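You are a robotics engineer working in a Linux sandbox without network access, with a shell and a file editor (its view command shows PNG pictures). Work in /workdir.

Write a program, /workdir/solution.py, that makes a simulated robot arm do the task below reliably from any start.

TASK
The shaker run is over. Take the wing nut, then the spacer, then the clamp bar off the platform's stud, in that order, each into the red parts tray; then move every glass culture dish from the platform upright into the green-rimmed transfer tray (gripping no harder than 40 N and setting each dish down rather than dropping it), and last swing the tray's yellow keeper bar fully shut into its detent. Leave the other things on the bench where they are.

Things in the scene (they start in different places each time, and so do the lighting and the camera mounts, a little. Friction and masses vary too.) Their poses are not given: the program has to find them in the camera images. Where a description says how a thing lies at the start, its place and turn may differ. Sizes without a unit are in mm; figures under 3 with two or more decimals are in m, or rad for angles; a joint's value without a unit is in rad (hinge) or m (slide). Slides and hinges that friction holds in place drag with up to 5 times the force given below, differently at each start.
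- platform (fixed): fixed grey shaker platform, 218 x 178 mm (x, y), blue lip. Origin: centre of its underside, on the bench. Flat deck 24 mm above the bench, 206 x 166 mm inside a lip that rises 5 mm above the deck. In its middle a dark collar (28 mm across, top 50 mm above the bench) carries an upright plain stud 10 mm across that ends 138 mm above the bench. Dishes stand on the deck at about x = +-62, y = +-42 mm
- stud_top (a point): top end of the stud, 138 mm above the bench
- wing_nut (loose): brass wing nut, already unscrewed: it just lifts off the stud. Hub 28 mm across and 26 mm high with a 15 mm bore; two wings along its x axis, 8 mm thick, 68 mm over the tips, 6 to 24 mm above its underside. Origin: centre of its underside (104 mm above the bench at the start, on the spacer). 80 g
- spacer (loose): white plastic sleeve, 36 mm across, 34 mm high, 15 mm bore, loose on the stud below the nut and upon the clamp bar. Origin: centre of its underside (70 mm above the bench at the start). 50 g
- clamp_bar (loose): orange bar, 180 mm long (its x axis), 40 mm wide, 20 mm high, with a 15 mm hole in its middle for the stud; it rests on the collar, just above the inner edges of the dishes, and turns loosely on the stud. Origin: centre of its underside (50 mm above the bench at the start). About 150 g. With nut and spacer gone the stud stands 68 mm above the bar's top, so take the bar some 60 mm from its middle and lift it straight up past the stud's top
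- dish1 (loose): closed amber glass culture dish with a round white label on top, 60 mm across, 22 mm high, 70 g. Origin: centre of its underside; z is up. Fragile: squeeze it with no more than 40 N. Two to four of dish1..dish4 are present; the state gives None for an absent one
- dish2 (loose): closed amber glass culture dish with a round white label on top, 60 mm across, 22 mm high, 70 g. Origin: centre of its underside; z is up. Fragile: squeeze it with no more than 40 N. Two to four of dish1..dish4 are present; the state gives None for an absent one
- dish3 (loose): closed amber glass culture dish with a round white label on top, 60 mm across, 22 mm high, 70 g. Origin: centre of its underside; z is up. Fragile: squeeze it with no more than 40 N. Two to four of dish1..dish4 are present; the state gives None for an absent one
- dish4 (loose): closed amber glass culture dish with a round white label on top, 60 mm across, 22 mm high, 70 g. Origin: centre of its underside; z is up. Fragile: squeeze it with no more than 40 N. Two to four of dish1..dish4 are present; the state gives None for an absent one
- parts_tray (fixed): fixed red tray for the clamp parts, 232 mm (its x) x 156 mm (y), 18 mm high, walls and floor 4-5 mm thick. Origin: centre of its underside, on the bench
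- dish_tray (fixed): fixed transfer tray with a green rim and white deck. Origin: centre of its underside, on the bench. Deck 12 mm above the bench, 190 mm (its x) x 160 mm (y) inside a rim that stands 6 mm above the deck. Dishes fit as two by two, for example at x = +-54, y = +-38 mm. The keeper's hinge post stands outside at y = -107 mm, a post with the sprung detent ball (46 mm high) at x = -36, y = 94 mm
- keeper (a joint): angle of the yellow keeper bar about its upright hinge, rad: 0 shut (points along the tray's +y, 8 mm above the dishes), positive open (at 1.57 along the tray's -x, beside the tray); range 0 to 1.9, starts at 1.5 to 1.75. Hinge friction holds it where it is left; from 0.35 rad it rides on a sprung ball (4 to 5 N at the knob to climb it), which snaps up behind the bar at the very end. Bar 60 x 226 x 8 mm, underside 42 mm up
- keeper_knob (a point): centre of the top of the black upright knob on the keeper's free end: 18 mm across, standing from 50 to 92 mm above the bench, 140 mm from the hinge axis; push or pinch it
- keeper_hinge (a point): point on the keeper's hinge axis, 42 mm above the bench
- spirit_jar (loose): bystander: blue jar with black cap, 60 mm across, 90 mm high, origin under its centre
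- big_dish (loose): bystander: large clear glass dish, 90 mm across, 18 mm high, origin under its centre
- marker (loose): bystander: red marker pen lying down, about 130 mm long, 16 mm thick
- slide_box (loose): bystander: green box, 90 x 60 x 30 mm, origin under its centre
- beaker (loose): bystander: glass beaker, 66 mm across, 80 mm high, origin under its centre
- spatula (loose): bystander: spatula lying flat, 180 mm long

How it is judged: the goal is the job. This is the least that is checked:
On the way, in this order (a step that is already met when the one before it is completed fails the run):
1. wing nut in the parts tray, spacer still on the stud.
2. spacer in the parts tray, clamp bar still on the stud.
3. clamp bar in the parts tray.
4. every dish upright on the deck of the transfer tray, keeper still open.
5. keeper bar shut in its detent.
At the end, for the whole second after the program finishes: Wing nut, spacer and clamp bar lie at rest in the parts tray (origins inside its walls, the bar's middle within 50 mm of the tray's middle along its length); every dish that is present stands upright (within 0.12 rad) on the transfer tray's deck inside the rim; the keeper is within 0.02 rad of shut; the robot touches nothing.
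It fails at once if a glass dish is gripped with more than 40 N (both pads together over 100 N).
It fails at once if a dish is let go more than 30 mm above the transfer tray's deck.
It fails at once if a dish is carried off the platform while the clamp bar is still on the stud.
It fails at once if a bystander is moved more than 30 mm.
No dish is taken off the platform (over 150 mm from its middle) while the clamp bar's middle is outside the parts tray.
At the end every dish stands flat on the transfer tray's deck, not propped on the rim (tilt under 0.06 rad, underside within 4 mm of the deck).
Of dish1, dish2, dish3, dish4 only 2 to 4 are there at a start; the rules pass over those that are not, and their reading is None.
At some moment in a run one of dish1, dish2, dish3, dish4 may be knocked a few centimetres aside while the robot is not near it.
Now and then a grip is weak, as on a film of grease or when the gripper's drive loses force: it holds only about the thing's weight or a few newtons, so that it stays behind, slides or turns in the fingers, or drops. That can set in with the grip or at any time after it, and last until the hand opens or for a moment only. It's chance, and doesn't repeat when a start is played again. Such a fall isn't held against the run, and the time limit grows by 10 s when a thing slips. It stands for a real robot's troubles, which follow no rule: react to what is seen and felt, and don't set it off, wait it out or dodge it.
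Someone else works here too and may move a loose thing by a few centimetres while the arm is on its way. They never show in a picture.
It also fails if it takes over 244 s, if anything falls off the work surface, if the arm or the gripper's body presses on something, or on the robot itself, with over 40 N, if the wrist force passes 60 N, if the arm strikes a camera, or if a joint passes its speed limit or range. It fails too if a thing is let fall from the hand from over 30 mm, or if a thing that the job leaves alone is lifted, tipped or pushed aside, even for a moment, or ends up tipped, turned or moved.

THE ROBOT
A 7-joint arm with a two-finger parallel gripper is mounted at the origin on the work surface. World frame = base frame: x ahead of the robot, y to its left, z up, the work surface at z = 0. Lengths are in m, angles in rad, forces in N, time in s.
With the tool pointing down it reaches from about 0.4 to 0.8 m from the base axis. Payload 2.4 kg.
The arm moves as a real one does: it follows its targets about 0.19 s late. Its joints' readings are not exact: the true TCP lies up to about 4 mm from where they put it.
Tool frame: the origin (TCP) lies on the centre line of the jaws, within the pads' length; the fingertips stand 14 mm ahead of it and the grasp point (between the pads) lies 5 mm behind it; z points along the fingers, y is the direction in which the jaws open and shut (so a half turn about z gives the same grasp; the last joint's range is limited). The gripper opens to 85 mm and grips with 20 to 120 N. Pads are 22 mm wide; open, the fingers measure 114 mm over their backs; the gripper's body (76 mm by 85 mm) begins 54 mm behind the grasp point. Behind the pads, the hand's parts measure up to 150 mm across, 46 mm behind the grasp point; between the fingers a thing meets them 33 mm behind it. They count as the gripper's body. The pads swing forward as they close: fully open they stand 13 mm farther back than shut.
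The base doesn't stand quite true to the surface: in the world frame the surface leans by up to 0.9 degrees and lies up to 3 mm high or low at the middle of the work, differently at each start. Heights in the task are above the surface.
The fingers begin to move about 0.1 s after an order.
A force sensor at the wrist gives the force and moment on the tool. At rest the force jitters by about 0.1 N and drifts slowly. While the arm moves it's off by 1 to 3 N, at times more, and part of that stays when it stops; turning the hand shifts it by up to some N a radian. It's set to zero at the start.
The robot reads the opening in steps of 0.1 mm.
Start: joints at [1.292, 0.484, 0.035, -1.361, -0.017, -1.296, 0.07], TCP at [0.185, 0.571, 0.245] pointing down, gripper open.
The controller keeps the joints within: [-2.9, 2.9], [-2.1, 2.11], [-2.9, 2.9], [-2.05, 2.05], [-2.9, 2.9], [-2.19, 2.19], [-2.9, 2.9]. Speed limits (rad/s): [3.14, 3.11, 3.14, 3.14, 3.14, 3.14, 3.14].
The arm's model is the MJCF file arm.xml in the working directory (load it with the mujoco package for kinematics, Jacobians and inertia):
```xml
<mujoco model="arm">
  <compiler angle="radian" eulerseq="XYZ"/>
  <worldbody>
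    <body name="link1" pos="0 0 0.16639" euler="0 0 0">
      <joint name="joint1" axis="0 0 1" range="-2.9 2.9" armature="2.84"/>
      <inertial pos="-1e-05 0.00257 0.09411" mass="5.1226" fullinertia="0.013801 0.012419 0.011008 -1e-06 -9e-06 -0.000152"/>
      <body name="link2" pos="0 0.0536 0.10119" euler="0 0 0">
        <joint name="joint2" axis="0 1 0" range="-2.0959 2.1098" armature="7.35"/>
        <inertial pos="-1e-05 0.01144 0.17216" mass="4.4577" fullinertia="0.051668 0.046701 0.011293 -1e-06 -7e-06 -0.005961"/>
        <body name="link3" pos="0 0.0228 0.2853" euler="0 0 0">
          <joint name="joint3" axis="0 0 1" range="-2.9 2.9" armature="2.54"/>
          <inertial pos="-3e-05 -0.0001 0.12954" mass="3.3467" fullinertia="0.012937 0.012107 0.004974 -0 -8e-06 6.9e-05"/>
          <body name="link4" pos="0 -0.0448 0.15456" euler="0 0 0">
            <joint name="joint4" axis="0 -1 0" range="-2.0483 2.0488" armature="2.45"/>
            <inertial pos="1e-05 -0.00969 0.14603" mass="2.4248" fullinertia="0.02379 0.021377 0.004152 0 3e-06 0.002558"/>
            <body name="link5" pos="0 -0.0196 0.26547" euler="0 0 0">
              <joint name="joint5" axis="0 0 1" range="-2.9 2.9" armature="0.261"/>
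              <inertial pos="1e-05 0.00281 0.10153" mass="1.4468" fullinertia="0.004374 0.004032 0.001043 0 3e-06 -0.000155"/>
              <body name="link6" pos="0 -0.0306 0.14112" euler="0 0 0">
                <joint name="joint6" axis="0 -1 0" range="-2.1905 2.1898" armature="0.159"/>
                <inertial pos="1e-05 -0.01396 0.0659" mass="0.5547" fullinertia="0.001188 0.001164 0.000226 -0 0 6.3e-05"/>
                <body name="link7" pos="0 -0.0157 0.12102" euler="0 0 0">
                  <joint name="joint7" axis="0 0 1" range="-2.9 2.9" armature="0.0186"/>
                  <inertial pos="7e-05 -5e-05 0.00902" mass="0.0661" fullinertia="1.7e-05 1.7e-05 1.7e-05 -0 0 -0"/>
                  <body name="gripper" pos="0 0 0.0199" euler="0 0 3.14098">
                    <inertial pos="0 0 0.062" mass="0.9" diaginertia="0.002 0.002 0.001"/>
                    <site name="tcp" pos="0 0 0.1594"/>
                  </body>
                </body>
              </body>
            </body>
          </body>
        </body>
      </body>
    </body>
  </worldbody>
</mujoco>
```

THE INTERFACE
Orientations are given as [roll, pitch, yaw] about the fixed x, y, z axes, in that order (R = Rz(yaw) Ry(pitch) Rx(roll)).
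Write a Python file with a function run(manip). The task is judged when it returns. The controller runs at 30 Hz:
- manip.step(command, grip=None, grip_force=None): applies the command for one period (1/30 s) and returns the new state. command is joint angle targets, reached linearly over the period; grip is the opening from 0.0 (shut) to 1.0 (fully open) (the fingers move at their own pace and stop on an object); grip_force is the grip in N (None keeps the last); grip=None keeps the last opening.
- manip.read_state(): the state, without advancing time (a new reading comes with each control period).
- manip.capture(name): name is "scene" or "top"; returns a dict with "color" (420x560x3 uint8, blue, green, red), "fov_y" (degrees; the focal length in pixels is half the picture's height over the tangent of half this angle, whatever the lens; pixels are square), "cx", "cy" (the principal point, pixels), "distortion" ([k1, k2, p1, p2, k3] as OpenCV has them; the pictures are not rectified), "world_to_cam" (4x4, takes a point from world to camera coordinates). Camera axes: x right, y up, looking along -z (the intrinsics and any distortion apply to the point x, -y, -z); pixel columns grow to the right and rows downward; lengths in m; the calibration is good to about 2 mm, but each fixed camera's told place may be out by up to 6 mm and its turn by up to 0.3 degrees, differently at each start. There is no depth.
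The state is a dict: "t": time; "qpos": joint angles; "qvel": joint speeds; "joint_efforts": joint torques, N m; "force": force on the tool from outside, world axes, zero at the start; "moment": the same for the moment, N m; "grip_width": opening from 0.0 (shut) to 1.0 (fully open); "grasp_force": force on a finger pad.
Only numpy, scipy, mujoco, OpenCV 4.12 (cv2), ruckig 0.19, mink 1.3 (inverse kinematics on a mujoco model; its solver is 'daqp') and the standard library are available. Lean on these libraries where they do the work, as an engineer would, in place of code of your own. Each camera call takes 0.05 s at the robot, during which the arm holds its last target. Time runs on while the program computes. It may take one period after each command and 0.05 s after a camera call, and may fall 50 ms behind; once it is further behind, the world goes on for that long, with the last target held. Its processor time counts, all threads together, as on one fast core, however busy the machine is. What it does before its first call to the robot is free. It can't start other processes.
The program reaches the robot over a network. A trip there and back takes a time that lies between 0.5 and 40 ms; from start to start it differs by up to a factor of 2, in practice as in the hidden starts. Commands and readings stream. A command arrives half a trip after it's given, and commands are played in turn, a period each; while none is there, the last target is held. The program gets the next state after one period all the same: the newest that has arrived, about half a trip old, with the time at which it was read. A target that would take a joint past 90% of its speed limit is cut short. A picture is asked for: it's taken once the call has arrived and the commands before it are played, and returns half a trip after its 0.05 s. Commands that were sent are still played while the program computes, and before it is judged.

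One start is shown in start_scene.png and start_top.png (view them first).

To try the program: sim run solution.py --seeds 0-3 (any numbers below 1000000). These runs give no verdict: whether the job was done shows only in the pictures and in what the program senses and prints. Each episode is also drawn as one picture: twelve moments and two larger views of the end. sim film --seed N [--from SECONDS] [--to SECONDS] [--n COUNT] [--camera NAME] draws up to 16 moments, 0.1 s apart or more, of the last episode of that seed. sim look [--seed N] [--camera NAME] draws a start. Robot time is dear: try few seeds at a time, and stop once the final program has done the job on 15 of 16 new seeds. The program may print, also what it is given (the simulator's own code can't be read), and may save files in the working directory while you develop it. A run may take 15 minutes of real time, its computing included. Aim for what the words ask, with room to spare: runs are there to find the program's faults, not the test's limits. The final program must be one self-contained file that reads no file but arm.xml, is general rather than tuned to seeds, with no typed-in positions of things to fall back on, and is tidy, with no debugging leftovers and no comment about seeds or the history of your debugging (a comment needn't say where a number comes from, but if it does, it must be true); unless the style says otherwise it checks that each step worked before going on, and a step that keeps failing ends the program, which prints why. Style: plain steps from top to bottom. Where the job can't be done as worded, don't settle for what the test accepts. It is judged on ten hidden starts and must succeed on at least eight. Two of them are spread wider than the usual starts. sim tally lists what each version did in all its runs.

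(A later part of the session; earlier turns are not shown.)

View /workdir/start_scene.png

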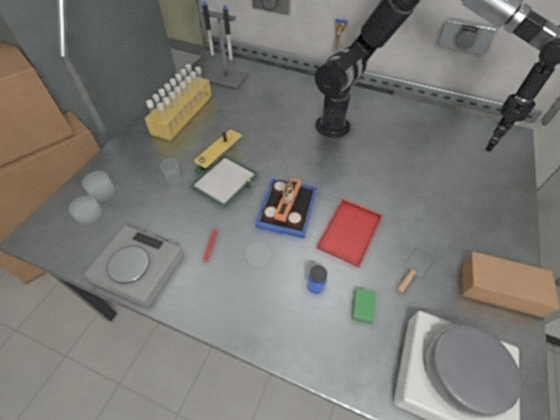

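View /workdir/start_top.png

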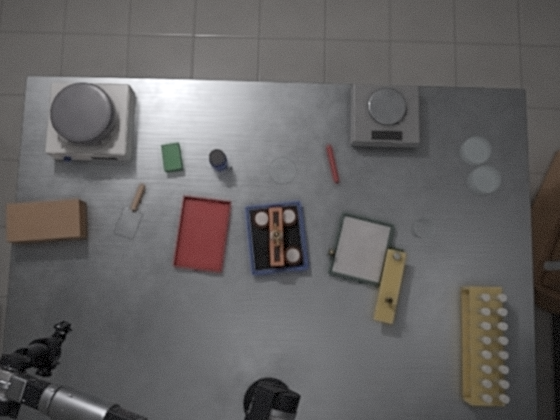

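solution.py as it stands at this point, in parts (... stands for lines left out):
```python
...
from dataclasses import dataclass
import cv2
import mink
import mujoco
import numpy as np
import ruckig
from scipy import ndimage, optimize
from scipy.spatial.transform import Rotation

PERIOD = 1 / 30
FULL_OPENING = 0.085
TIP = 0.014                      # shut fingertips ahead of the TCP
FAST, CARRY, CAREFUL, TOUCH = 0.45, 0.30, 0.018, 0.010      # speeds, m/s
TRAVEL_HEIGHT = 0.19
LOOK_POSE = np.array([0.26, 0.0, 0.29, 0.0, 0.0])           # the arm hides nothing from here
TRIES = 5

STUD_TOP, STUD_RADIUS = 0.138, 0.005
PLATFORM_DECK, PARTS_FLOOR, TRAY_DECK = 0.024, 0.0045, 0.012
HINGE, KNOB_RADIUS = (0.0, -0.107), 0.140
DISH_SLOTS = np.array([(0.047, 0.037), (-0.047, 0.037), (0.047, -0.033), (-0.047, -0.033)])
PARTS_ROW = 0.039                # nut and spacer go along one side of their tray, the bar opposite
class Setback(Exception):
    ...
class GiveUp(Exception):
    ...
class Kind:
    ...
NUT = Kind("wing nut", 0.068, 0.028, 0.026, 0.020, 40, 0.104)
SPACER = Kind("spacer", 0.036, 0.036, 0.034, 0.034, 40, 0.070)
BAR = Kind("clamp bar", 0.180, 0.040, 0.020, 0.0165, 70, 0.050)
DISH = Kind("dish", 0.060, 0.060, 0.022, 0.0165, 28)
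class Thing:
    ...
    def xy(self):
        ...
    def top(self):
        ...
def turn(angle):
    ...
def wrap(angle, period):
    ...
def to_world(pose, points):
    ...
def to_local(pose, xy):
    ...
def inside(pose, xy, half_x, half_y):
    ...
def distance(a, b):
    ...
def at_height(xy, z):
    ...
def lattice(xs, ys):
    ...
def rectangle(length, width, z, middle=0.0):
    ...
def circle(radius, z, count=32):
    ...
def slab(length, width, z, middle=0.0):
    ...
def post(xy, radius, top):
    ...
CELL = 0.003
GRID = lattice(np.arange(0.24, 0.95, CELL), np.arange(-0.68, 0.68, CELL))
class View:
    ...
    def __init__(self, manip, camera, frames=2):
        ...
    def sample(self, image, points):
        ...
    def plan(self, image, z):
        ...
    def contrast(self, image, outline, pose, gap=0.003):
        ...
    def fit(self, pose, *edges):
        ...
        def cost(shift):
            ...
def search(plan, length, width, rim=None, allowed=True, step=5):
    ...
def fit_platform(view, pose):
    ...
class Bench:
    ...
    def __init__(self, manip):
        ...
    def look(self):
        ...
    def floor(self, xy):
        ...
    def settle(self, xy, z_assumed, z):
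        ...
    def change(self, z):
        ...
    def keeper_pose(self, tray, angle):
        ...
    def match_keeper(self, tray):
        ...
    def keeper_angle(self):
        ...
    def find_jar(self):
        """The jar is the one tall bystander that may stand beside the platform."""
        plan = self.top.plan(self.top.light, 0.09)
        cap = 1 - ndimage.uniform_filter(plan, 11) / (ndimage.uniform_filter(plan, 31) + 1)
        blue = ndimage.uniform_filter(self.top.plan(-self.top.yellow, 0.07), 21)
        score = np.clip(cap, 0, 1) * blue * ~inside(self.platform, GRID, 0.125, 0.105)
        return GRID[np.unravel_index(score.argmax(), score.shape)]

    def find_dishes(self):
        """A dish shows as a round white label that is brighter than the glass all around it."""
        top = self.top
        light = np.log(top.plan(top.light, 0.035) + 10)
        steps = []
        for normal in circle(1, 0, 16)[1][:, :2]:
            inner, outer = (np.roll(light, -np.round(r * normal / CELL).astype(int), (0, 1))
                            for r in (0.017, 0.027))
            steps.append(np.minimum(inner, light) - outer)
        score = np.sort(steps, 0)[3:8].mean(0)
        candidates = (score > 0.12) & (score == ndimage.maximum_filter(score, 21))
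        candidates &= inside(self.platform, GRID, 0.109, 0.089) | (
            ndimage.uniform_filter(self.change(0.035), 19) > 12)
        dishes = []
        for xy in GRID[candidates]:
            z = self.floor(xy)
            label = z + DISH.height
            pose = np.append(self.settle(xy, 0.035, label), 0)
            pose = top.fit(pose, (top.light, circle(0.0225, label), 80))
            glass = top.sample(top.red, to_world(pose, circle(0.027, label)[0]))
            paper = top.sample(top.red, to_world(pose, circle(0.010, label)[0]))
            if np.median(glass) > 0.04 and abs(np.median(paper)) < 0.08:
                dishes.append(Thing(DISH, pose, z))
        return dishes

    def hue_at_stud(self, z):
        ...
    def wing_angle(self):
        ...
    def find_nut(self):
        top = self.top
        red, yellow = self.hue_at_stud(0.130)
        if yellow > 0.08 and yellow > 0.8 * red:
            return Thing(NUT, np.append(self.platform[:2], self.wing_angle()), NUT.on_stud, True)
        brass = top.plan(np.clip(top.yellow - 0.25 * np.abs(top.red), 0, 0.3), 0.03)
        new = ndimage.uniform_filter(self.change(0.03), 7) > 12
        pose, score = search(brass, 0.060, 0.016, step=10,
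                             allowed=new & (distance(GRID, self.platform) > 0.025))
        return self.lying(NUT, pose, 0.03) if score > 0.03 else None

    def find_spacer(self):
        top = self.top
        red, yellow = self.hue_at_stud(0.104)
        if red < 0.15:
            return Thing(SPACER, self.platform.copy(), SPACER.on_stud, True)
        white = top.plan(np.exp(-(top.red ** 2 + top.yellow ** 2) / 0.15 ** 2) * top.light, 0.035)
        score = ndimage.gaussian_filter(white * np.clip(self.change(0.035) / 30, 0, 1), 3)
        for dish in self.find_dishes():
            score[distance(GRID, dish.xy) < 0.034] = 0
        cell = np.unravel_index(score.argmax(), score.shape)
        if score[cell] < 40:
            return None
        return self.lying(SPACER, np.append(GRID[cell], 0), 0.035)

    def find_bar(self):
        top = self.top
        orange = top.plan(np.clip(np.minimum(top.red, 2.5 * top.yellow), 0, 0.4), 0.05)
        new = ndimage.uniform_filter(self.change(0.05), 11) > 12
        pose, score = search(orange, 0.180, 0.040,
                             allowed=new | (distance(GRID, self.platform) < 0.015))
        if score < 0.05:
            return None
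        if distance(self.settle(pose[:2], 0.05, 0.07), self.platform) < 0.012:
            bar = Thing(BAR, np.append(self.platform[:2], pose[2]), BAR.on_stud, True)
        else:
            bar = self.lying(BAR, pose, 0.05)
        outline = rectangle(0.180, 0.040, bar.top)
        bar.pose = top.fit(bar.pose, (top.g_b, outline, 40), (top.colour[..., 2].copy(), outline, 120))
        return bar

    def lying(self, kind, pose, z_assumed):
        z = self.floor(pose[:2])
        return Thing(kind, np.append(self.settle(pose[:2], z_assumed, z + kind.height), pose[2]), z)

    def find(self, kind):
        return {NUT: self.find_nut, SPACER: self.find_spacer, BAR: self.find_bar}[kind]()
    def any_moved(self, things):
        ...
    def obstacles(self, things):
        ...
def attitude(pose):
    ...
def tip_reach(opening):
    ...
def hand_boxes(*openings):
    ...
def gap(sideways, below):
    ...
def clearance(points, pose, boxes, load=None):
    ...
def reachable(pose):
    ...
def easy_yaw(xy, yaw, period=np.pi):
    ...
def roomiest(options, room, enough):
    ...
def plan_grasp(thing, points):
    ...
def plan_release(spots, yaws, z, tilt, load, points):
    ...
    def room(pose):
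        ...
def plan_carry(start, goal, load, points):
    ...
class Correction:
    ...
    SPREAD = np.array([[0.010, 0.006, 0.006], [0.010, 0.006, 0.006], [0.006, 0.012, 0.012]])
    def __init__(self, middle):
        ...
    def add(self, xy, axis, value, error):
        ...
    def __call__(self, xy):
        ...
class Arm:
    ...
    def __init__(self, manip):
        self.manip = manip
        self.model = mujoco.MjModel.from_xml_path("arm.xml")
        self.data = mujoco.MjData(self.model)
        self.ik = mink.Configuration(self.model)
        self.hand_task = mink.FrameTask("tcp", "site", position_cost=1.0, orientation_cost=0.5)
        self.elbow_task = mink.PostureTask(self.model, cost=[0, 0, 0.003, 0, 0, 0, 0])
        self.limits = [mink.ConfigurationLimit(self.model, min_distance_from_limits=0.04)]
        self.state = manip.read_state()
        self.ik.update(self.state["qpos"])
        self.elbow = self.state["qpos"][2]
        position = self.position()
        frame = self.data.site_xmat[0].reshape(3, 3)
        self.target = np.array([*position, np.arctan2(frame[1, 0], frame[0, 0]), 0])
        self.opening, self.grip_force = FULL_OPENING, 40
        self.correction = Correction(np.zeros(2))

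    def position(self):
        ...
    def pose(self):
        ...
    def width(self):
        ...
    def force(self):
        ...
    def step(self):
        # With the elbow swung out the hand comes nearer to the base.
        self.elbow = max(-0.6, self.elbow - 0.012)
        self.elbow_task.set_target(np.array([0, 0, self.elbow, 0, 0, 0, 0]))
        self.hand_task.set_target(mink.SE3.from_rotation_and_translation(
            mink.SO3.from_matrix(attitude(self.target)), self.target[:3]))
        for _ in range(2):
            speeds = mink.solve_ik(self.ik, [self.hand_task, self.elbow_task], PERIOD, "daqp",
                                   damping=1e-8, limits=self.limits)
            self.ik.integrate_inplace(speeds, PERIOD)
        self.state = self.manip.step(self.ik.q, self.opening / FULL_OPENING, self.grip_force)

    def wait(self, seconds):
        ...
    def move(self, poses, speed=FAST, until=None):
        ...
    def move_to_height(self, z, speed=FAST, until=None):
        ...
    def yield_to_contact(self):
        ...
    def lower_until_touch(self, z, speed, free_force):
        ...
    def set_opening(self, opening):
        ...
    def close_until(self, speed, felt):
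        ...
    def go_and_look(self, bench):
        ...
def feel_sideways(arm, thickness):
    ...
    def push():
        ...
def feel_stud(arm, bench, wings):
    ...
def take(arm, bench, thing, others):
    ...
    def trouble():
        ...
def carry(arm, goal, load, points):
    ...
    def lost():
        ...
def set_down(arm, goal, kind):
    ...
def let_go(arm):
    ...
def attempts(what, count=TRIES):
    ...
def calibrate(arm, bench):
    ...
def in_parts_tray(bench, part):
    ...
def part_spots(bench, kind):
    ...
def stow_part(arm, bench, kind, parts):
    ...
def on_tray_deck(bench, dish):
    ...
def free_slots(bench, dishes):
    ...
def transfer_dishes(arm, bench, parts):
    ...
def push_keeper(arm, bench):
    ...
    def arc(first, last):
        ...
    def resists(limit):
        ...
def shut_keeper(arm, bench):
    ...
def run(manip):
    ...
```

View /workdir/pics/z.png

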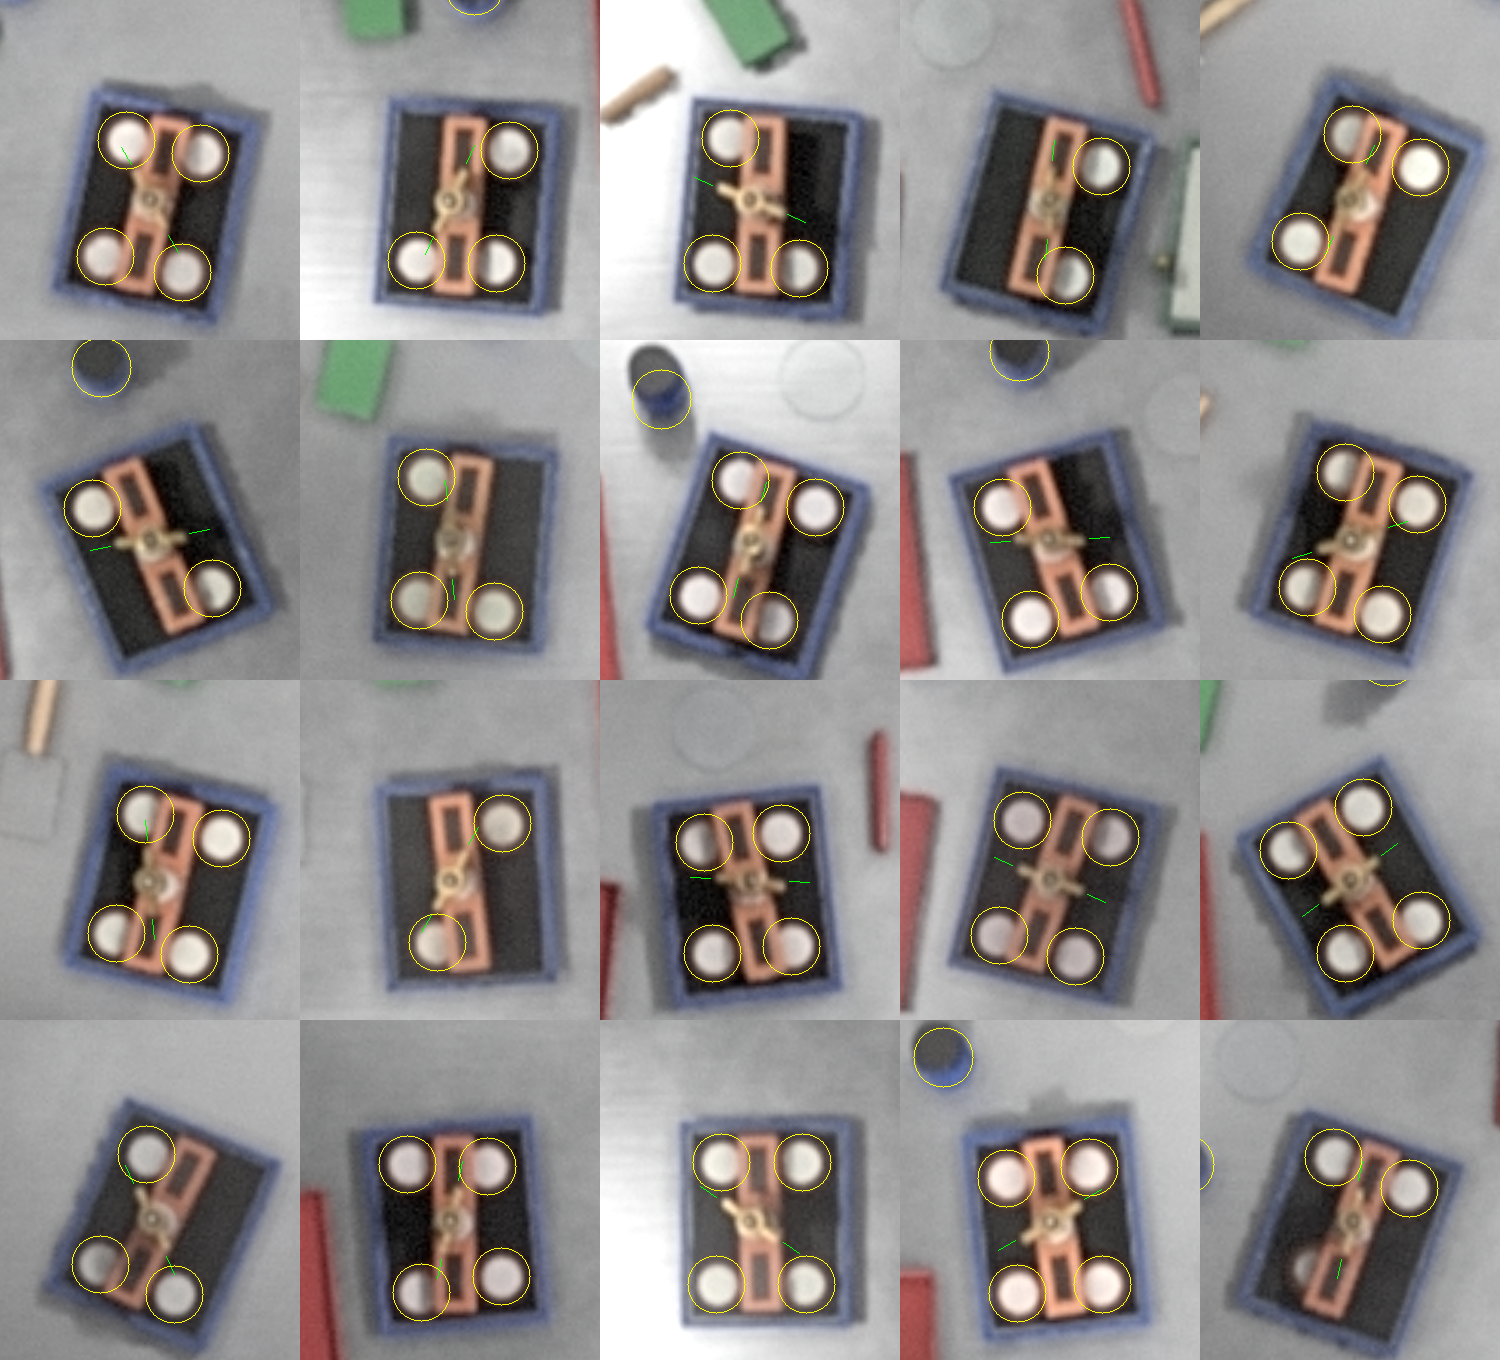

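```bash
cd /workdir; python - <<'E'
s=open('solution.py').read()
old=s[s.index("        if distance(self.settle(pose[:2], 0.05, 0.07)"):s.index("    def lying(")]
new='''        outline = rectangle(0.180, 0.040, 0.05)
        pose = top.fit(pose, (top.g_b, outline, 40), (top.colour[..., 2].copy(), outline, 120))
        raised = self.settle(pose[:2], 0.05, BAR.on_stud + BAR.height)
        if distance(raised, self.platform) < 0.012:
            return Thing(BAR, np.append(raised, pose[2]), BAR.on_stud, True)
        return self.lying(BAR, pose, 0.05)

'''
s=s.replace(old,new).replace("distance(GRID, self.platform) < 0.015","distance(GRID, self.platform) < 0.02")
s=s.replace("if yellow > 0.08 and yellow > 0.8 * red:","if yellow > 0.08 and yellow > 0.6 * red:")
open('solution.py','w').write(s)
E
cat > dev/harness.py <<'E'
# appended to solution.py for development runs: records pictures and signals
import pickle as _pk, time as _time
_run=run; _L=dict(steps=[],shots=[],marks=[])
class _Rec:
    def __init__(s,m): s.m=m; s.t=0
    def read_state(s): return s.m.read_state()
    def capture(s,n):
        c=s.m.capture(n); _L['shots'].append((s.t,n,c)); return c
    def step(s,*a):
        st=s.m.step(*a); s.t=st['t']; _L['steps'].append((st,a[0].copy(),a[1],a[2])); return st
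def _fmt(x):
    if isinstance(x,Thing): return f'{x.kind.name}{x.pose.round(4)} z{x.z} {x.on_stud}'
    if isinstance(x,Kind): return x.name
    if isinstance(x,(list,tuple)): return '['+', '.join(map(_fmt,x))+']'
    if isinstance(x,np.ndarray): return str(x.round(4)) if x.ndim<2 else 'route z=%.3f'%x[0,2]
    if isinstance(x,float): return '%.4f'%x
    return str(x)
def _trace(name,owner=None,show=True):
    f=getattr(owner,name) if owner else globals()[name]
    def g(*a,**k):
        t=_M.t; r=f(*a,**k); m=f'{t:.1f}-{_M.t:.1f} {name} {_fmt(r)}'; _L['marks'].append(m)
        if show and _VERB: print(m)
        return r
    setattr(owner,name,g) if owner else globals().__setitem__(name,g)
for _n in 'feel_sideways plan_grasp plan_release plan_carry set_down take push_keeper'.split(): _trace(_n)
for _n in 'find keeper_angle'.split(): _trace(_n,Bench)
_trace('find_dishes',Bench,False)
_add=Correction.add
def _a(s,xy,axis,value,error):
    m=f'   corr axis{axis} {value*1000:.1f} pred {s(xy)[axis]*1000:.1f}'; _L['marks'].append(m); _add(s,xy,axis,value,error)
    if _VERB: print(m)
Correction.add=_a
_print=print
def print(*a):
    _print(*(() if str(a[0])[:1].isdigit() or str(a[0])[:1]==' ' else ('@%.1f'%_M.t,)),*a)
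def run(manip):
    global _M
    _M=_Rec(manip)
    try: _run(_M)
    finally:
        n='%06d'%(int(_time.time()*10)%1000000); _pk.dump(_L,open(f'/workdir/data/r{n}.pkl','wb')); _print('log',n)
E
cat > dev/go.sh <<'E'
#!/bin/bash
# go.sh seeds verbose [extra]
cd /workdir; (cat solution.py; echo "_VERB=$2"; cat dev/harness.py $3) > dev/traced.py; sim run dev/traced.py --seeds $1
E
chmod +x dev/go.sh; time dev/go.sh 0 1
```

```text
seed 0: ran (30.99 s, 0.49 s of it while the program computed)
  peaks (forces smoothed over 0.04 s; joint_speed as a share of its limit): {'wrist_N': 9.22, 'joint_speed': 0.9}
  printed:
    2.4-2.4 keeper_angle 1.5177
    @5.6 the hand met something beside the nut
    @16.4 the fingers did not find the stud
    @27.0 the fingers did not find the stud
    @29.3 stopped: could not feel where the stud is in 3 tries
    log 226233
seed 0 drawn, picture: /workdir/pics/film_24_0.png
1 run

real	0m38.765s
user	0m0.041s
sys	0m0.004s
```

```bash
cd /workdir; cat > dev/pl.py <<'E'
import sys,pickle,numpy as np,mujoco
np.set_printoptions(precision=1,suppress=True,linewidth=200)
m=mujoco.MjModel.from_xml_path('/workdir/arm.xml');d=mujoco.MjData(m)
def fk(q): d.qpos[:]=q;mujoco.mj_kinematics(m,d);return d.site_xpos[0].copy()
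L=pickle.load(open(f'/workdir/data/r{sys.argv[1]}.pkl','rb'));a,b,k=float(sys.argv[2]),float(sys.argv[3]),int(sys.argv[4])
for s,q,g,f in L['steps'][::k]:
    if a<=s['t']<=b: print('%.2f'%s['t'],fk(s['qpos'])*1000,(fk(q)-fk(s['qpos']))*1000,s['force'],s['moment']*100,'g%.1f w%.1f f%.1f'%(g*85,s['grip_width']*85,s['grasp_force']),*([np.round(q,2).tolist()] if len(sys.argv)>5 else []))
E
python dev/pl.py 226233 0 17 7 q
```

View /workdir/pics/film_24_0.png

```text
0.02 [184.5 570.5 244.9] [ 0. -0.  0.] [0.1 0.  0. ] [ 0.   0.9 -0. ] g85.0 w85.0 f0.0 [1.3, 0.49, 0.02, -1.36, -0.01, -1.3, 0.07]
0.25 [184.2 568.9 245.4] [  2.8 -17.5   1. ] [-0.1  0.2 -0.3] [ 0.7  1.1 -0.1] g85.0 w85.0 f0.0 [1.34, 0.46, -0.06, -1.4, 0.03, -1.28, 0.07]
0.48 [188.2 546.  246.2] [  8.  -63.9   5.7] [0.4 0.7 0.4] [ 6.4  1.1 -0.4] g85.0 w85.0 f0.0 [1.36, 0.34, -0.14, -1.56, 0.05, -1.24, 0.15]
0.72 [197.9 477.2 252.8] [  9.8 -81.9   5.9] [-1.7 -1.3  0.2] [ 1.9 -0.  -0.1] g85.0 w85.0 f0.0 [1.36, 0.19, -0.23, -1.74, 0.05, -1.21, 0.25]
0.95 [209.  391.9 260.6] [ 10.1 -83.5   5. ] [-0.4 -1.7 -1.6] [-0.8 -2.  -1.1] g85.0 w85.0 f0.0 [1.35, 0.05, -0.31, -1.88, 0.02, -1.21, 0.36]
1.18 [220.5 305.9 267.7] [ 10.1 -84.3   4.8] [ 1.5 -1.3  0.2] [-1.1 -2.4  0. ] g85.0 w85.0 f0.0 [1.32, -0.1, -0.4, -1.99, -0.04, -1.25, 0.45]
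1.42 [231.4 219.8 275.1] [-374.   349.   -42.9] [ 0.3 -0.8 -2.2] [-4.1 -3.4 -0.7] g85.0 w85.0 f0.0 [2.34, 0.32, -0.48, -1.84, 0.08, -0.5, -1.22]
1.65 [247.4 184.4 267.5] [ -73.7 -752.9  357.6] [1.8 1.9 2.2] [ 4.2 -8.6 -1.7] g85.0 w85.0 f0.0 [1.34, -1.14, -0.57, -1.65, 0.59, 2.01, -2.78]
1.88 [319.3 194.2 288.6] [ -59.8 -189.9    1.1] [ 3.4 -4.1 -2.8] [-50.8   1.2  -6.9] g85.0 w85.0 f0.0 [2.3, -1.25, -0.73, -1.93, 2.28, 2.15, -1.69]
2.12 [381.8 320.4 463.9] [-121.8 -320.4 -173.9] [-1.4  0.2  5.1] [-42.9  22.6   6.9] g85.0 w85.0 f0.0 [2.29, -1.24, -0.73, -1.93, 2.28, 2.15, -1.7]
2.35 [465.5 265.5 596.4] [-205.5 -265.5 -306.4] [ 1.  -1.   3.2] [-25.8  29.2  -4.3] g85.0 w85.0 f0.0 [2.29, -1.24, -0.73, -1.93, 2.28, 2.15, -1.7]
3.43 [501.1 145.3 482.8] [-231.  -135.  -197.8] [ 1.6 -1.6  6.1] [-15.7  38.9  -6.9] g75.0 w75.4 f0.0 [2.33, -1.25, -0.75, -1.92, 2.25, 2.15, -1.67]
3.67 [400.3  91.2 337.3] [-82.5 -32.7 -76. ] [-0.6 -3.3 -1.5] [-19.7  35.8  -6.4] g75.0 w75.0 f0.0 [2.51, -1.3, -0.84, -1.84, 2.11, 2.15, -1.56]
3.90 [337.3  74.5 263.2] [ 46.2  50.5 -34.6] [ 0.9 -3.7 -2.1] [-16.4   8.2  -2.5] g75.0 w75.0 f0.0 [2.71, -1.37, -0.94, -1.7, 1.91, 2.15, -1.49]
4.13 [388.5 129.5 229.9] [ 60.4  61.8 -33.8] [ 1.2 -6.5 -0.6] [-7.4 -2.8 -1.6] g75.0 w75.0 f0.0 [2.86, -1.37, -1.07, -1.52, 1.77, 2.07, -1.47]
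4.37 [442.4 198.3 193.5] [103.9 -19.3  37.5] [-3.7  2.9 -3.3] [22.  19.  -2.3] g75.0 w75.0 f0.0 [2.86, -1.52, -0.8, -1.42, 1.41, 2.13, -1.4]
4.60 [532.9 197.2 231.3] [-134.9 -386.1 -324.9] [-1.2  3.6 -1.5] [16.6 27.2  1.6] g75.0 w75.0 f0.0 [2.86, -1.57, 2.68, -1.08, -2.33, 2.01, -1.88]
4.83 [669.7 134.8 370.5] [-1178.2   175.8  -403.9] [ 3.9 -1.3 -4.3] [-15.6  12.5  -5.2] g75.0 w75.0 f0.0 [2.86, 2.07, -2.44, -1.04, 2.15, -2.15, -2.86]
5.07 [717.5 132.9 686.1] [-1209.9   192.1  -683.2] [ 6.  -9.1 -4.9] [-24.2  40.6 -34.7] g75.0 w75.0 f0.0 [2.86, 2.07, -2.46, -1.19, 2.15, -2.15, -2.86]
5.30 [476.3 368.  966.9] [-189.3 -381.5 -231.7] [ 4.7 -6.1  3.9] [-16.8  33.2  -9.6] g75.0 w75.0 f0.0 [2.86, -1.22, 2.35, 0.83, -2.65, -2.15, -2.86]
5.53 [  85.   547.7 1061.1] [ -79.9 -537.  -329.8] [-1.7  2.3  3.9] [-78.2   3.6  20. ] g75.0 w75.0 f0.0 [2.86, -0.8, 2.62, 1.1, -2.86, -2.15, -2.86]
5.77 [-203.3  424.4 1178.1] [ 206.9 -418.8 -451.3] [-2.2 -4.   2.2] [-45.3 -51.2  20.3] g75.0 w75.0 f0.0 [2.86, -0.81, 2.63, 1.11, -2.86, -2.15, -2.86]
6.00 [-221.3  167.8 1282.3] [ 215.2 -198.2 -589.2] [-2.  -2.   4.4] [ -9.4 -61.5  25. ] g75.0 w75.0 f0.0 [2.86, -0.86, 2.72, 1.24, -2.86, -2.15, -2.86]
6.23 [  -8.1   16.2 1320.9] [  -9.5 -100.9 -689.9] [-5.8 -7.9  2.8] [ 12.  -39.6  24.1] g75.0 w75.0 f0.0 [2.86, -0.94, 2.86, 1.43, -2.86, -2.15, -2.86]
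6.47 [ 215.9   73.5 1233. ] [-227.7 -170.8 -655.5] [ 0.5 -6.4  0.6] [-4.6 -6.9  4.6] g75.0 w75.0 f0.0 [2.86, -1.0, 2.86, 1.59, -2.86, -2.15, -2.86]
6.70 [ 156.1  181.4 1045.7] [-158.8 -294.3 -524.1] [8.  0.  3.6] [-31.5 -42.3 -19.1] g75.0 w75.0 f0.0 [2.86, -1.07, 2.86, 1.75, -2.86, -2.15, -2.86]
6.93 [-33.2  33.1 785.5] [  42.6 -164.2 -323.5] [-4.4 -0.6  5.1] [ 12.2 -49.4  -9.2] g75.0 w75.0 f0.0 [2.86, -1.16, 2.86, 1.92, -2.86, -2.15, -2.86]
7.17 [  -7.8 -128.3  496.7] [ 26.3 -14.1 -69.3] [ 1.2 -1.7  0.8] [ 17.6 -49.   12.2] g75.0 w75.0 f0.0 [2.86, -1.23, 2.86, 2.01, -2.86, -2.15, -2.86]
7.40 [  16.4 -142.3  432.9] [ 6.  -1.2 -6.9] [ 0.9 -2.1  0.3] [ 16.5 -30.3   2.5] g75.0 w75.0 f0.0 [2.86, -1.26, 2.86, 2.01, -2.86, -2.15, -2.86]
7.63 [  21.9 -143.4  427.1] [ 3.1 -0.9 -2.2] [ 1.  -2.4 -0.5] [ 16.9 -28.6   2.4] g75.0 w75.0 f0.0 [2.86, -1.28, 2.86, 2.01, -2.86, -2.15, -2.86]
7.87 [  24.8 -144.2  425.2] [ 0.7 -0.2 -0.5] [ 1.3 -2.3 -0.1] [ 15.7 -30.2   2.1] g75.0 w75.0 f0.0 [2.86, -1.28, 2.86, 2.01, -2.86, -2.15, -2.86]
8.10 [  25.4 -144.4  424.8] [ 0.1 -0.  -0.1] [ 1.3 -2.1 -0.1] [ 15.  -29.5   1.7] g75.0 w75.0 f0.0 [2.86, -1.28, 2.86, 2.01, -2.86, -2.15, -2.86]
8.69 [  25.5 -144.4  424.7] [ 0. -0. -0.] [ 1.1 -2.3 -0.2] [ 15.7 -29.6   2.4] g75.0 w75.0 f0.0 [2.86, -1.28, 2.86, 2.01, -2.86, -2.15, -2.86]
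8.93 [  25.6 -144.4  424.6] [ 0.1 -0.  -0.1] [ 1.  -2.4 -0.1] [ 15.4 -29.5   2.3] g75.0 w75.0 f0.0 [2.86, -1.28, 2.86, 2.01, -2.86, -2.15, -2.86]
9.16 [  25.7 -144.5  424.6] [-0.1  0.   0. ] [ 1.2 -2.3 -0.2] [ 14.8 -29.8   2.3] g75.0 w75.0 f0.0 [2.86, -1.28, 2.86, 2.01, -2.86, -2.15, -2.86]
9.39 [  25.7 -144.5  424.6] [-0.6  0.2  0.2] [ 1.  -2.2 -0.2] [ 14.8 -29.3   2.5] g75.0 w75.0 f0.0 [2.86, -1.28, 2.86, 2.01, -2.86, -2.15, -2.86]
9.62 [  25.3 -144.4  424.8] [-0.8  0.2  0.3] [ 1.6 -2.4  0. ] [ 15.  -28.5   2.4] g75.0 w75.0 f0.0 [2.86, -1.27, 2.86, 2.01, -2.86, -2.15, -2.86]
9.86 [  24.5 -144.1  425.1] [-0.2  0.1  0.1] [ 0.8 -2.6 -0.3] [ 15.5 -28.    2.3] g75.0 w75.0 f0.0 [2.86, -1.27, 2.86, 2.01, -2.86, -2.15, -2.86]
10.09 [  24.2 -144.1  425.2] [-0.  0.  0.] [ 1.1 -2.6 -0.1] [ 15.1 -28.7   2.5] g75.0 w75.0 f0.0 [2.86, -1.27, 2.86, 2.01, -2.86, -2.15, -2.86]
10.32 [  24.2 -144.1  425.2] [-0.  0.  0.] [ 1.1 -2.4 -0.1] [ 15.3 -28.9   2.9] g75.0 w75.0 f0.0 [2.86, -1.27, 2.86, 2.01, -2.86, -2.15, -2.86]
10.56 [  24.2 -144.1  425.2] [ 0.2 -0.  -0.1] [ 1.  -2.5 -0.1] [ 14.1 -28.9   2.5] g75.0 w75.0 f0.0 [2.86, -1.27, 2.86, 2.01, -2.86, -2.15, -2.86]
10.79 [  24.2 -144.1  425.2] [ 0.4 -0.1 -0.2] [ 1.1 -2.6 -0.3] [ 15.3 -29.2   1.9] g75.0 w75.0 f0.0 [2.86, -1.27, 2.86, 2.01, -2.86, -2.15, -2.86]
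11.03 [  24.5 -144.1  425.1] [ 0.3 -0.1 -0.1] [ 1.2 -2.6 -0.1] [ 15.2 -28.4   2.1] g75.0 w75.0 f0.0 [2.86, -1.28, 2.86, 2.01, -2.86, -2.15, -2.86]
11.26 [  24.8 -144.2  425. ] [ 0.2 -0.1 -0.1] [ 1.  -2.7 -0.3] [ 14.7 -29.4   2.5] g75.0 w75.0 f0.0 [2.86, -1.28, 2.86, 2.01, -2.86, -2.15, -2.86]
11.49 [  25.  -144.3  424.9] [ 0.2 -0.1 -0.1] [ 1.  -2.4 -0.5] [ 15.3 -29.3   2.1] g75.0 w75.0 f0.0 [2.86, -1.28, 2.86, 2.01, -2.86, -2.15, -2.86]
11.72 [  25.2 -144.3  424.8] [ 0.2 -0.1 -0.1] [ 1.1 -2.6 -0.1] [ 15.1 -29.2   2.5] g75.0 w75.0 f0.0 [2.86, -1.28, 2.86, 2.01, -2.86, -2.15, -2.86]
11.96 [  25.4 -144.4  424.7] [ 0.2 -0.1 -0.1] [ 1.3 -2.5 -0.4] [ 15.9 -29.4   2.4] g75.0 w75.0 f0.0 [2.86, -1.28, 2.86, 2.01, -2.86, -2.15, -2.86]
12.19 [  25.6 -144.5  424.6] [ 0. -0. -0.] [ 1.1 -2.5 -0.4] [ 14.9 -29.2   2.5] g75.0 w75.0 f0.0 [2.86, -1.28, 2.86, 2.01, -2.86, -2.15, -2.86]
12.43 [  25.6 -144.5  424.6] [ 0. -0. -0.] [ 1.2 -2.3 -0.6] [ 14.8 -28.9   2.2] g75.0 w75.0 f0.0 [2.86, -1.28, 2.86, 2.01, -2.86, -2.15, -2.86]
12.66 [  25.6 -144.5  424.6] [ 0. -0. -0.] [ 1.3 -2.3 -0.1] [ 15.4 -29.6   1.9] g75.0 w75.0 f0.0 [2.86, -1.28, 2.86, 2.01, -2.86, -2.15, -2.86]
12.89 [  25.6 -144.5  424.6] [ 0. -0. -0.] [ 1.1 -2.5 -0.4] [ 15.7 -29.5   2.4] g70.9 w74.3 f0.0 [2.86, -1.28, 2.86, 2.01, -2.86, -2.15, -2.86]
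13.12 [  25.6 -144.5  424.6] [-0. -0.  0.] [ 1.1 -2.5 -0.4] [ 15.3 -30.1   2.8] g65.0 w68.5 f0.0 [2.86, -1.28, 2.86, 2.01, -2.86, -2.15, -2.86]
13.36 [  25.6 -144.5  424.6] [-0. -0.  0.] [ 1.1 -2.3 -0.4] [ 15.3 -30.2   2.3] g59.2 w62.7 f0.0 [2.86, -1.28, 2.86, 2.01, -2.86, -2.15, -2.86]
13.59 [  25.6 -144.5  424.6] [ 0.  0. -0.] [ 1.1 -2.4 -0.5] [ 15.3 -30.    2.6] g53.4 w56.8 f0.0 [2.86, -1.28, 2.86, 2.01, -2.86, -2.15, -2.86]
13.82 [  25.6 -144.5  424.6] [-0. -0.  0.] [ 1.1 -2.4 -0.3] [ 14.5 -30.    2.9] g47.5 w51.0 f0.0 [2.86, -1.28, 2.86, 2.01, -2.86, -2.15, -2.86]
14.06 [  25.6 -144.5  424.6] [ 0. -0. -0.] [ 1.1 -2.4 -0.4] [ 16.1 -29.9   2.5] g41.7 w45.2 f0.0 [2.86, -1.28, 2.86, 2.01, -2.86, -2.15, -2.86]
14.29 [  25.6 -144.5  424.6] [0. 0. 0.] [ 1.1 -2.3 -0.5] [ 15.2 -29.6   2. ] g35.9 w39.3 f0.0 [2.86, -1.28, 2.86, 2.01, -2.86, -2.15, -2.86]
14.53 [  25.6 -144.5  424.6] [ 0. -0. -0.] [ 1.  -2.4 -0.3] [ 15.4 -30.    2.4] g30.0 w33.5 f0.0 [2.86, -1.28, 2.86, 2.01, -2.86, -2.15, -2.86]
14.76 [  25.6 -144.5  424.6] [ 0. -0. -0.] [ 1.2 -2.5 -0.4] [ 15.6 -29.8   2.3] g24.2 w27.7 f0.0 [2.86, -1.28, 2.86, 2.01, -2.86, -2.15, -2.86]
14.99 [  25.6 -144.5  424.6] [ 0. -0. -0.] [ 1.3 -2.4 -0.4] [ 14.5 -29.2   2.4] g18.4 w21.9 f0.0 [2.86, -1.28, 2.86, 2.01, -2.86, -2.15, -2.86]
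15.22 [  25.6 -144.5  424.6] [ 0. -0. -0.] [ 1.  -2.4 -0.2] [ 15.3 -29.7   2.7] g12.5 w16.0 f0.0 [2.86, -1.28, 2.86, 2.01, -2.86, -2.15, -2.86]
15.46 [  25.6 -144.5  424.6] [ 0. -0. -0.] [ 1.2 -2.4 -0.2] [ 15.3 -29.5   1.7] g6.7 w10.2 f0.0 [2.86, -1.28, 2.86, 2.01, -2.86, -2.15, -2.86]
15.69 [  25.6 -144.5  424.6] [ 0. -0. -0.] [ 1.  -2.5 -0.4] [ 15.2 -30.2   2.8] g0.9 w4.4 f0.0 [2.86, -1.28, 2.86, 2.01, -2.86, -2.15, -2.86]
15.93 [  25.6 -144.5  424.6] [0. 0. 0.] [ 1.1 -2.4 -0.4] [ 15.4 -29.6   2. ] g75.0 w2.4 f0.0 [2.86, -1.28, 2.86, 2.01, -2.86, -2.15, -2.86]
16.16 [  25.6 -144.5  424.6] [ 0. -0. -0.] [ 1.2 -2.3 -0.3] [ 15.4 -30.6   2.7] g75.0 w36.8 f0.0 [2.86, -1.28, 2.86, 2.01, -2.86, -2.15, -2.86]
16.39 [  25.6 -144.5  424.6] [ 0. -0. -0.] [ 1.1 -2.4 -0.2] [ 14.4 -29.5   1.6] g75.0 w70.8 f0.0 [2.86, -1.28, 2.86, 2.01, -2.86, -2.15, -2.86]
16.62 [  25.6 -144.5  424.6] [-0.3  0.1  0.1] [ 1.1 -2.5 -0.3] [ 15.3 -29.4   1.7] g75.0 w75.0 f0.0 [2.86, -1.28, 2.86, 2.01, -2.86, -2.15, -2.86]
16.86 [  25.4 -144.4  424.7] [-1.5  0.4  0.6] [ 1.4 -2.7 -0.2] [ 15.  -29.4   2.5] g75.0 w75.0 f0.0 [2.86, -1.27, 2.86, 2.01, -2.86, -2.15, -2.86]
```

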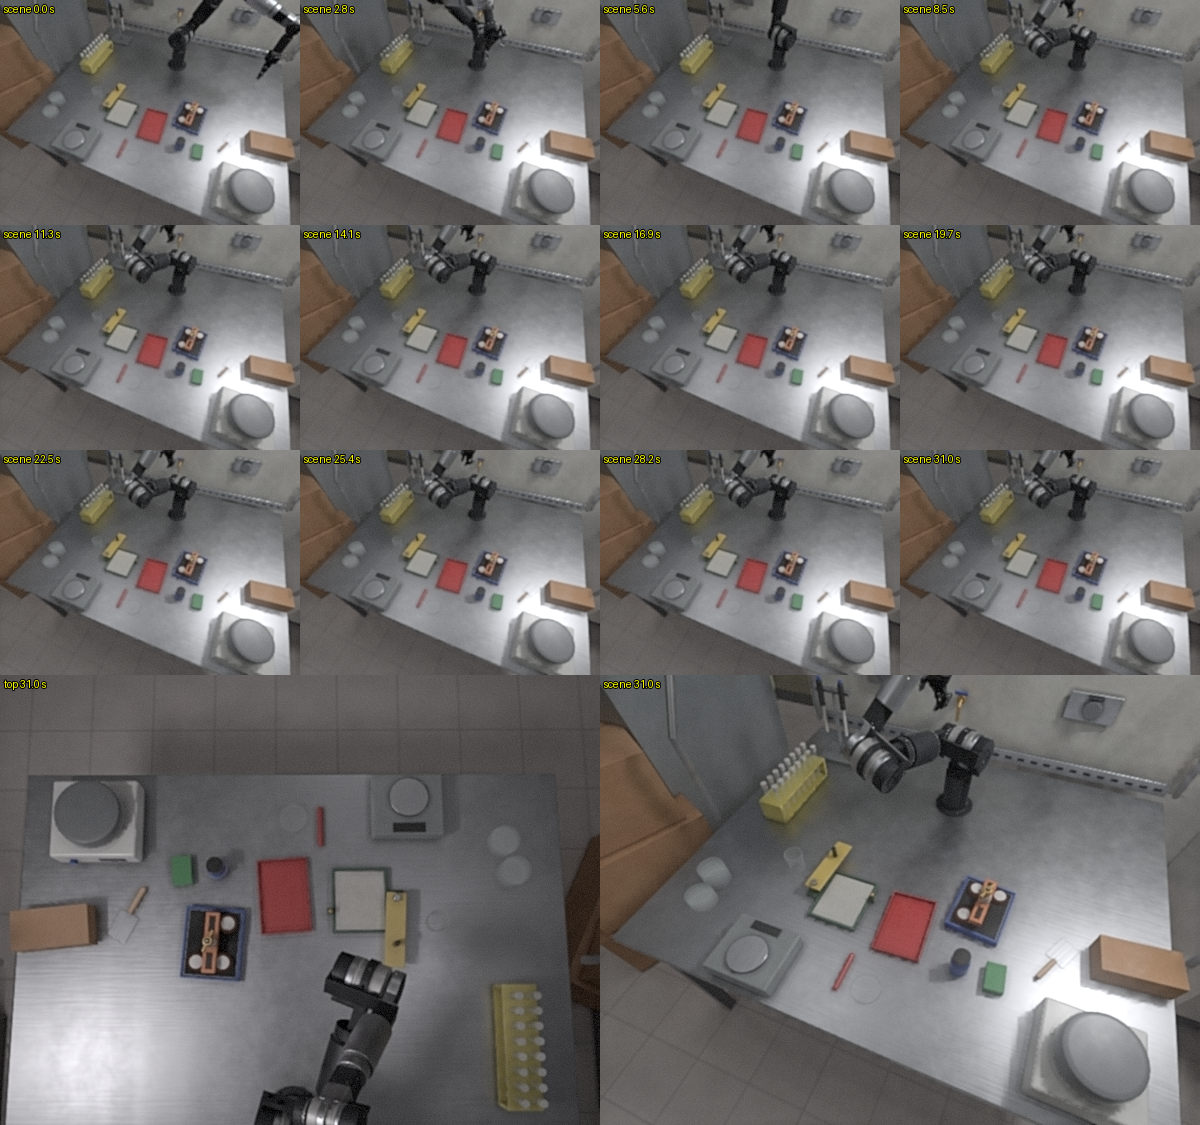

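```bash
cd /workdir; python - <<'E'
s=open('solution.py').read()
s=s.replace("[0.26, 0.0, 0.29, 0.0, 0.0]","[0.25, 0.0, 0.38, 0.0, 0.0]")
s=s.replace('''        self.limits = [mink.ConfigurationLimit(self.model, min_distance_from_limits=0.04)]
''','''        # Two IK steps are made each period, so the joints may go at twice this speed.
        self.limits = [mink.ConfigurationLimit(self.model, min_distance_from_limits=0.03),
                       mink.VelocityLimit(self.model, {f"joint{i}": 1.25 for i in range(1, 8)})]
''')
s=s.replace("damping=1e-8","damping=2e-5").replace("cost=[0, 0, 0.003,","cost=[0, 0, 0.005,")
s=s.replace('''        self.state = self.manip.step(''','''        if np.linalg.norm(self.hand_task.compute_error(self.ik)[:3]) > 0.02:
            raise GiveUp("the arm cannot reach where it has to go")
        self.state = self.manip.step(''')
open('solution.py','w').write(s)
E
cat > dev/kin.py <<'E'
import sys;sys.path.insert(0,'/workdir')
from solution import *
np.set_printoptions(precision=2,suppress=True,linewidth=200)
class M:
    q=np.array([1.292, 0.484, 0.035, -1.361, -0.017, -1.296, 0.07]);v=0;n=0;e=0
    def read_state(s): return dict(qpos=s.q,grip_width=1,force=np.zeros(3))
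    def step(s,q,*a):
        s.v=np.maximum(s.v,abs(q-s.q)*30);s.q=q.copy();s.n+=1
        s.e=max(s.e,np.linalg.norm(A.hand_task.compute_error(A.ik)[:3]));return s.read_state()
m=M();A=a=Arm(m)
def go(p,v=FAST):
    m.v=0;m.n=0;m.e=0;a.move(p,v);print(np.array(p),'t%.1f err%.1f'%(m.n/30,m.e*1000),m.v,m.q)
go(LOOK_POSE)
for p in ([.39,0,1.5,0],[.39,0,-1.5,0],[.36,.3,2.2,0],[.45,-.4,-2.2,0],[.3,-.27,.8,0],[.78,0,0,0],[.6,.5,-.8,.2],[.33,0,0,.2]):
    go([*p[:2],.19,*p[2:]]);go([*p[:2],.02,*p[2:]],.2);go([*p[:2],.19,*p[2:]]);go(LOOK_POSE)
E
python dev/kin.py
```

```text
[0.25 0.   0.38 0.   0.  ] t2.1 err0.0 [0.22 0.69 0.38 0.74 0.37 0.49 0.5 ] [ 1.24 -0.47 -0.61 -1.87 -0.26 -1.66  0.67]
[0.39 0.   0.19 1.5  0.  ] t1.7 err0.2 [2.5  1.2  2.13 0.25 1.02 0.7  2.5 ] [ 0.63  0.25 -0.6  -1.92  0.16 -1.02 -1.54]
[0.39 0.   0.02 1.5  0.  ] t1.2 err0.0 [0.12 0.65 0.27 0.21 0.88 0.49 0.77] [ 0.59  0.65 -0.63 -2.02  0.62 -0.67 -1.95]
[0.39 0.   0.19 1.5  0.  ] t0.9 err0.0 [0.11 0.9  0.11 0.28 1.04 0.82 0.93] [ 0.63  0.25 -0.6  -1.92  0.16 -1.02 -1.54]
[0.25 0.   0.38 0.   0.  ] t1.7 err0.2 [1.58 0.86 1.55 0.18 0.5  0.58 1.89] [ 1.17 -0.45 -0.58 -1.87 -0.24 -1.65  0.61]
[ 0.39  0.    0.19 -1.5   0.  ] t1.7 err0.0 [0.88 0.69 0.13 0.13 0.39 0.7  0.87] [ 0.63  0.25 -0.6  -1.92  0.16 -1.02  1.46]
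[ 0.39  0.    0.02 -1.5   0.  ] t1.2 err0.0 [0.12 0.65 0.27 0.21 0.88 0.49 0.77] [ 0.59  0.65 -0.63 -2.02  0.62 -0.67  1.05]
[ 0.39  0.    0.19 -1.5   0.  ] t0.9 err0.0 [0.11 0.9  0.11 0.28 1.04 0.82 0.93] [ 0.63  0.25 -0.6  -1.92  0.16 -1.02  1.46]
[0.25 0.   0.38 0.   0.  ] t1.7 err0.0 [0.66 0.61 0.05 0.14 0.39 0.65 0.87] [ 1.19 -0.46 -0.59 -1.87 -0.25 -1.65  0.63]
[0.36 0.3  0.19 2.2  0.  ] t2.2 err0.1 [1.33 0.61 1.29 0.3  0.39 0.53 1.44] [ 1.23  0.44 -0.6  -1.71  0.28 -1.08 -1.65]
[0.36 0.3  0.02 2.2  0.  ] t1.2 err0.0 [0.04 0.41 0.05 0.2  0.45 0.42 0.36] [ 1.2   0.75 -0.6  -1.81  0.59 -0.76 -1.91]
[0.36 0.3  0.19 2.2  0.  ] t0.9 err0.0 [0.08 0.71 0.06 0.27 0.74 0.7  0.6 ] [ 1.23  0.44 -0.6  -1.71  0.28 -1.08 -1.65]
[0.25 0.   0.38 0.   0.  ] t2.2 err0.1 [1.29 0.75 1.19 0.27 0.43 0.48 1.44] [ 1.2  -0.46 -0.59 -1.87 -0.25 -1.65  0.64]
[ 0.45 -0.4   0.19 -2.2   0.  ] t2.4 err0.0 [1.84 0.85 0.23 0.57 0.53 0.61 0.86] [-0.33  0.73 -0.6  -1.29  0.41 -1.24  1.27]
[ 0.45 -0.4   0.02 -2.2   0.  ] t1.2 err0.0 [0.01 0.31 0.02 0.2  0.26 0.36 0.17] [-0.32  0.96 -0.6  -1.4   0.59 -0.97  1.14]
[ 0.45 -0.4   0.19 -2.2   0.  ] t0.9 err0.0 [0.03 0.51 0.03 0.28 0.43 0.61 0.29] [-0.33  0.73 -0.6  -1.29  0.41 -1.24  1.27]
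[0.25 0.   0.38 0.   0.  ] t2.4 err0.0 [1.28 0.68 0.1  0.57 0.4  0.5  0.86] [ 1.18 -0.45 -0.59 -1.87 -0.24 -1.65  0.62]
[ 0.3  -0.27  0.19  0.8   0.  ] t1.5 err0.3 [1.93 2.5  1.39 0.23 2.08 2.37 1.83] [ 1.66 -1.47 -0.86 -1.98 -1.13 -2.16 -0.13]
Traceback (most recent call last):
  File "/workdir/dev/kin.py", line 15, in <module>
    go([*p[:2],.19,*p[2:]]);go([*p[:2],.02,*p[2:]],.2);go([*p[:2],.19,*p[2:]]);go(LOOK_POSE)
                            ~~^^^^^^^^^^^^^^^^^^^^^^^^
  File "/workdir/dev/kin.py", line 12, in go
    m.v=0;m.n=0;m.e=0;a.move(p,v);print(np.array(p),'t%.1f err%.1f'%(m.n/30,m.e*1000),m.v,m.q)
                      ~~~~~~^^^^^
  File "/workdir/solution.py", line 667, in move
    self.step()
    ~~~~~~~~~^^
  File "/workdir/solution.py", line 643, in step
    raise GiveUp("the arm cannot reach where it has to go")
solution.GiveUp: the arm cannot reach where it has to go
```

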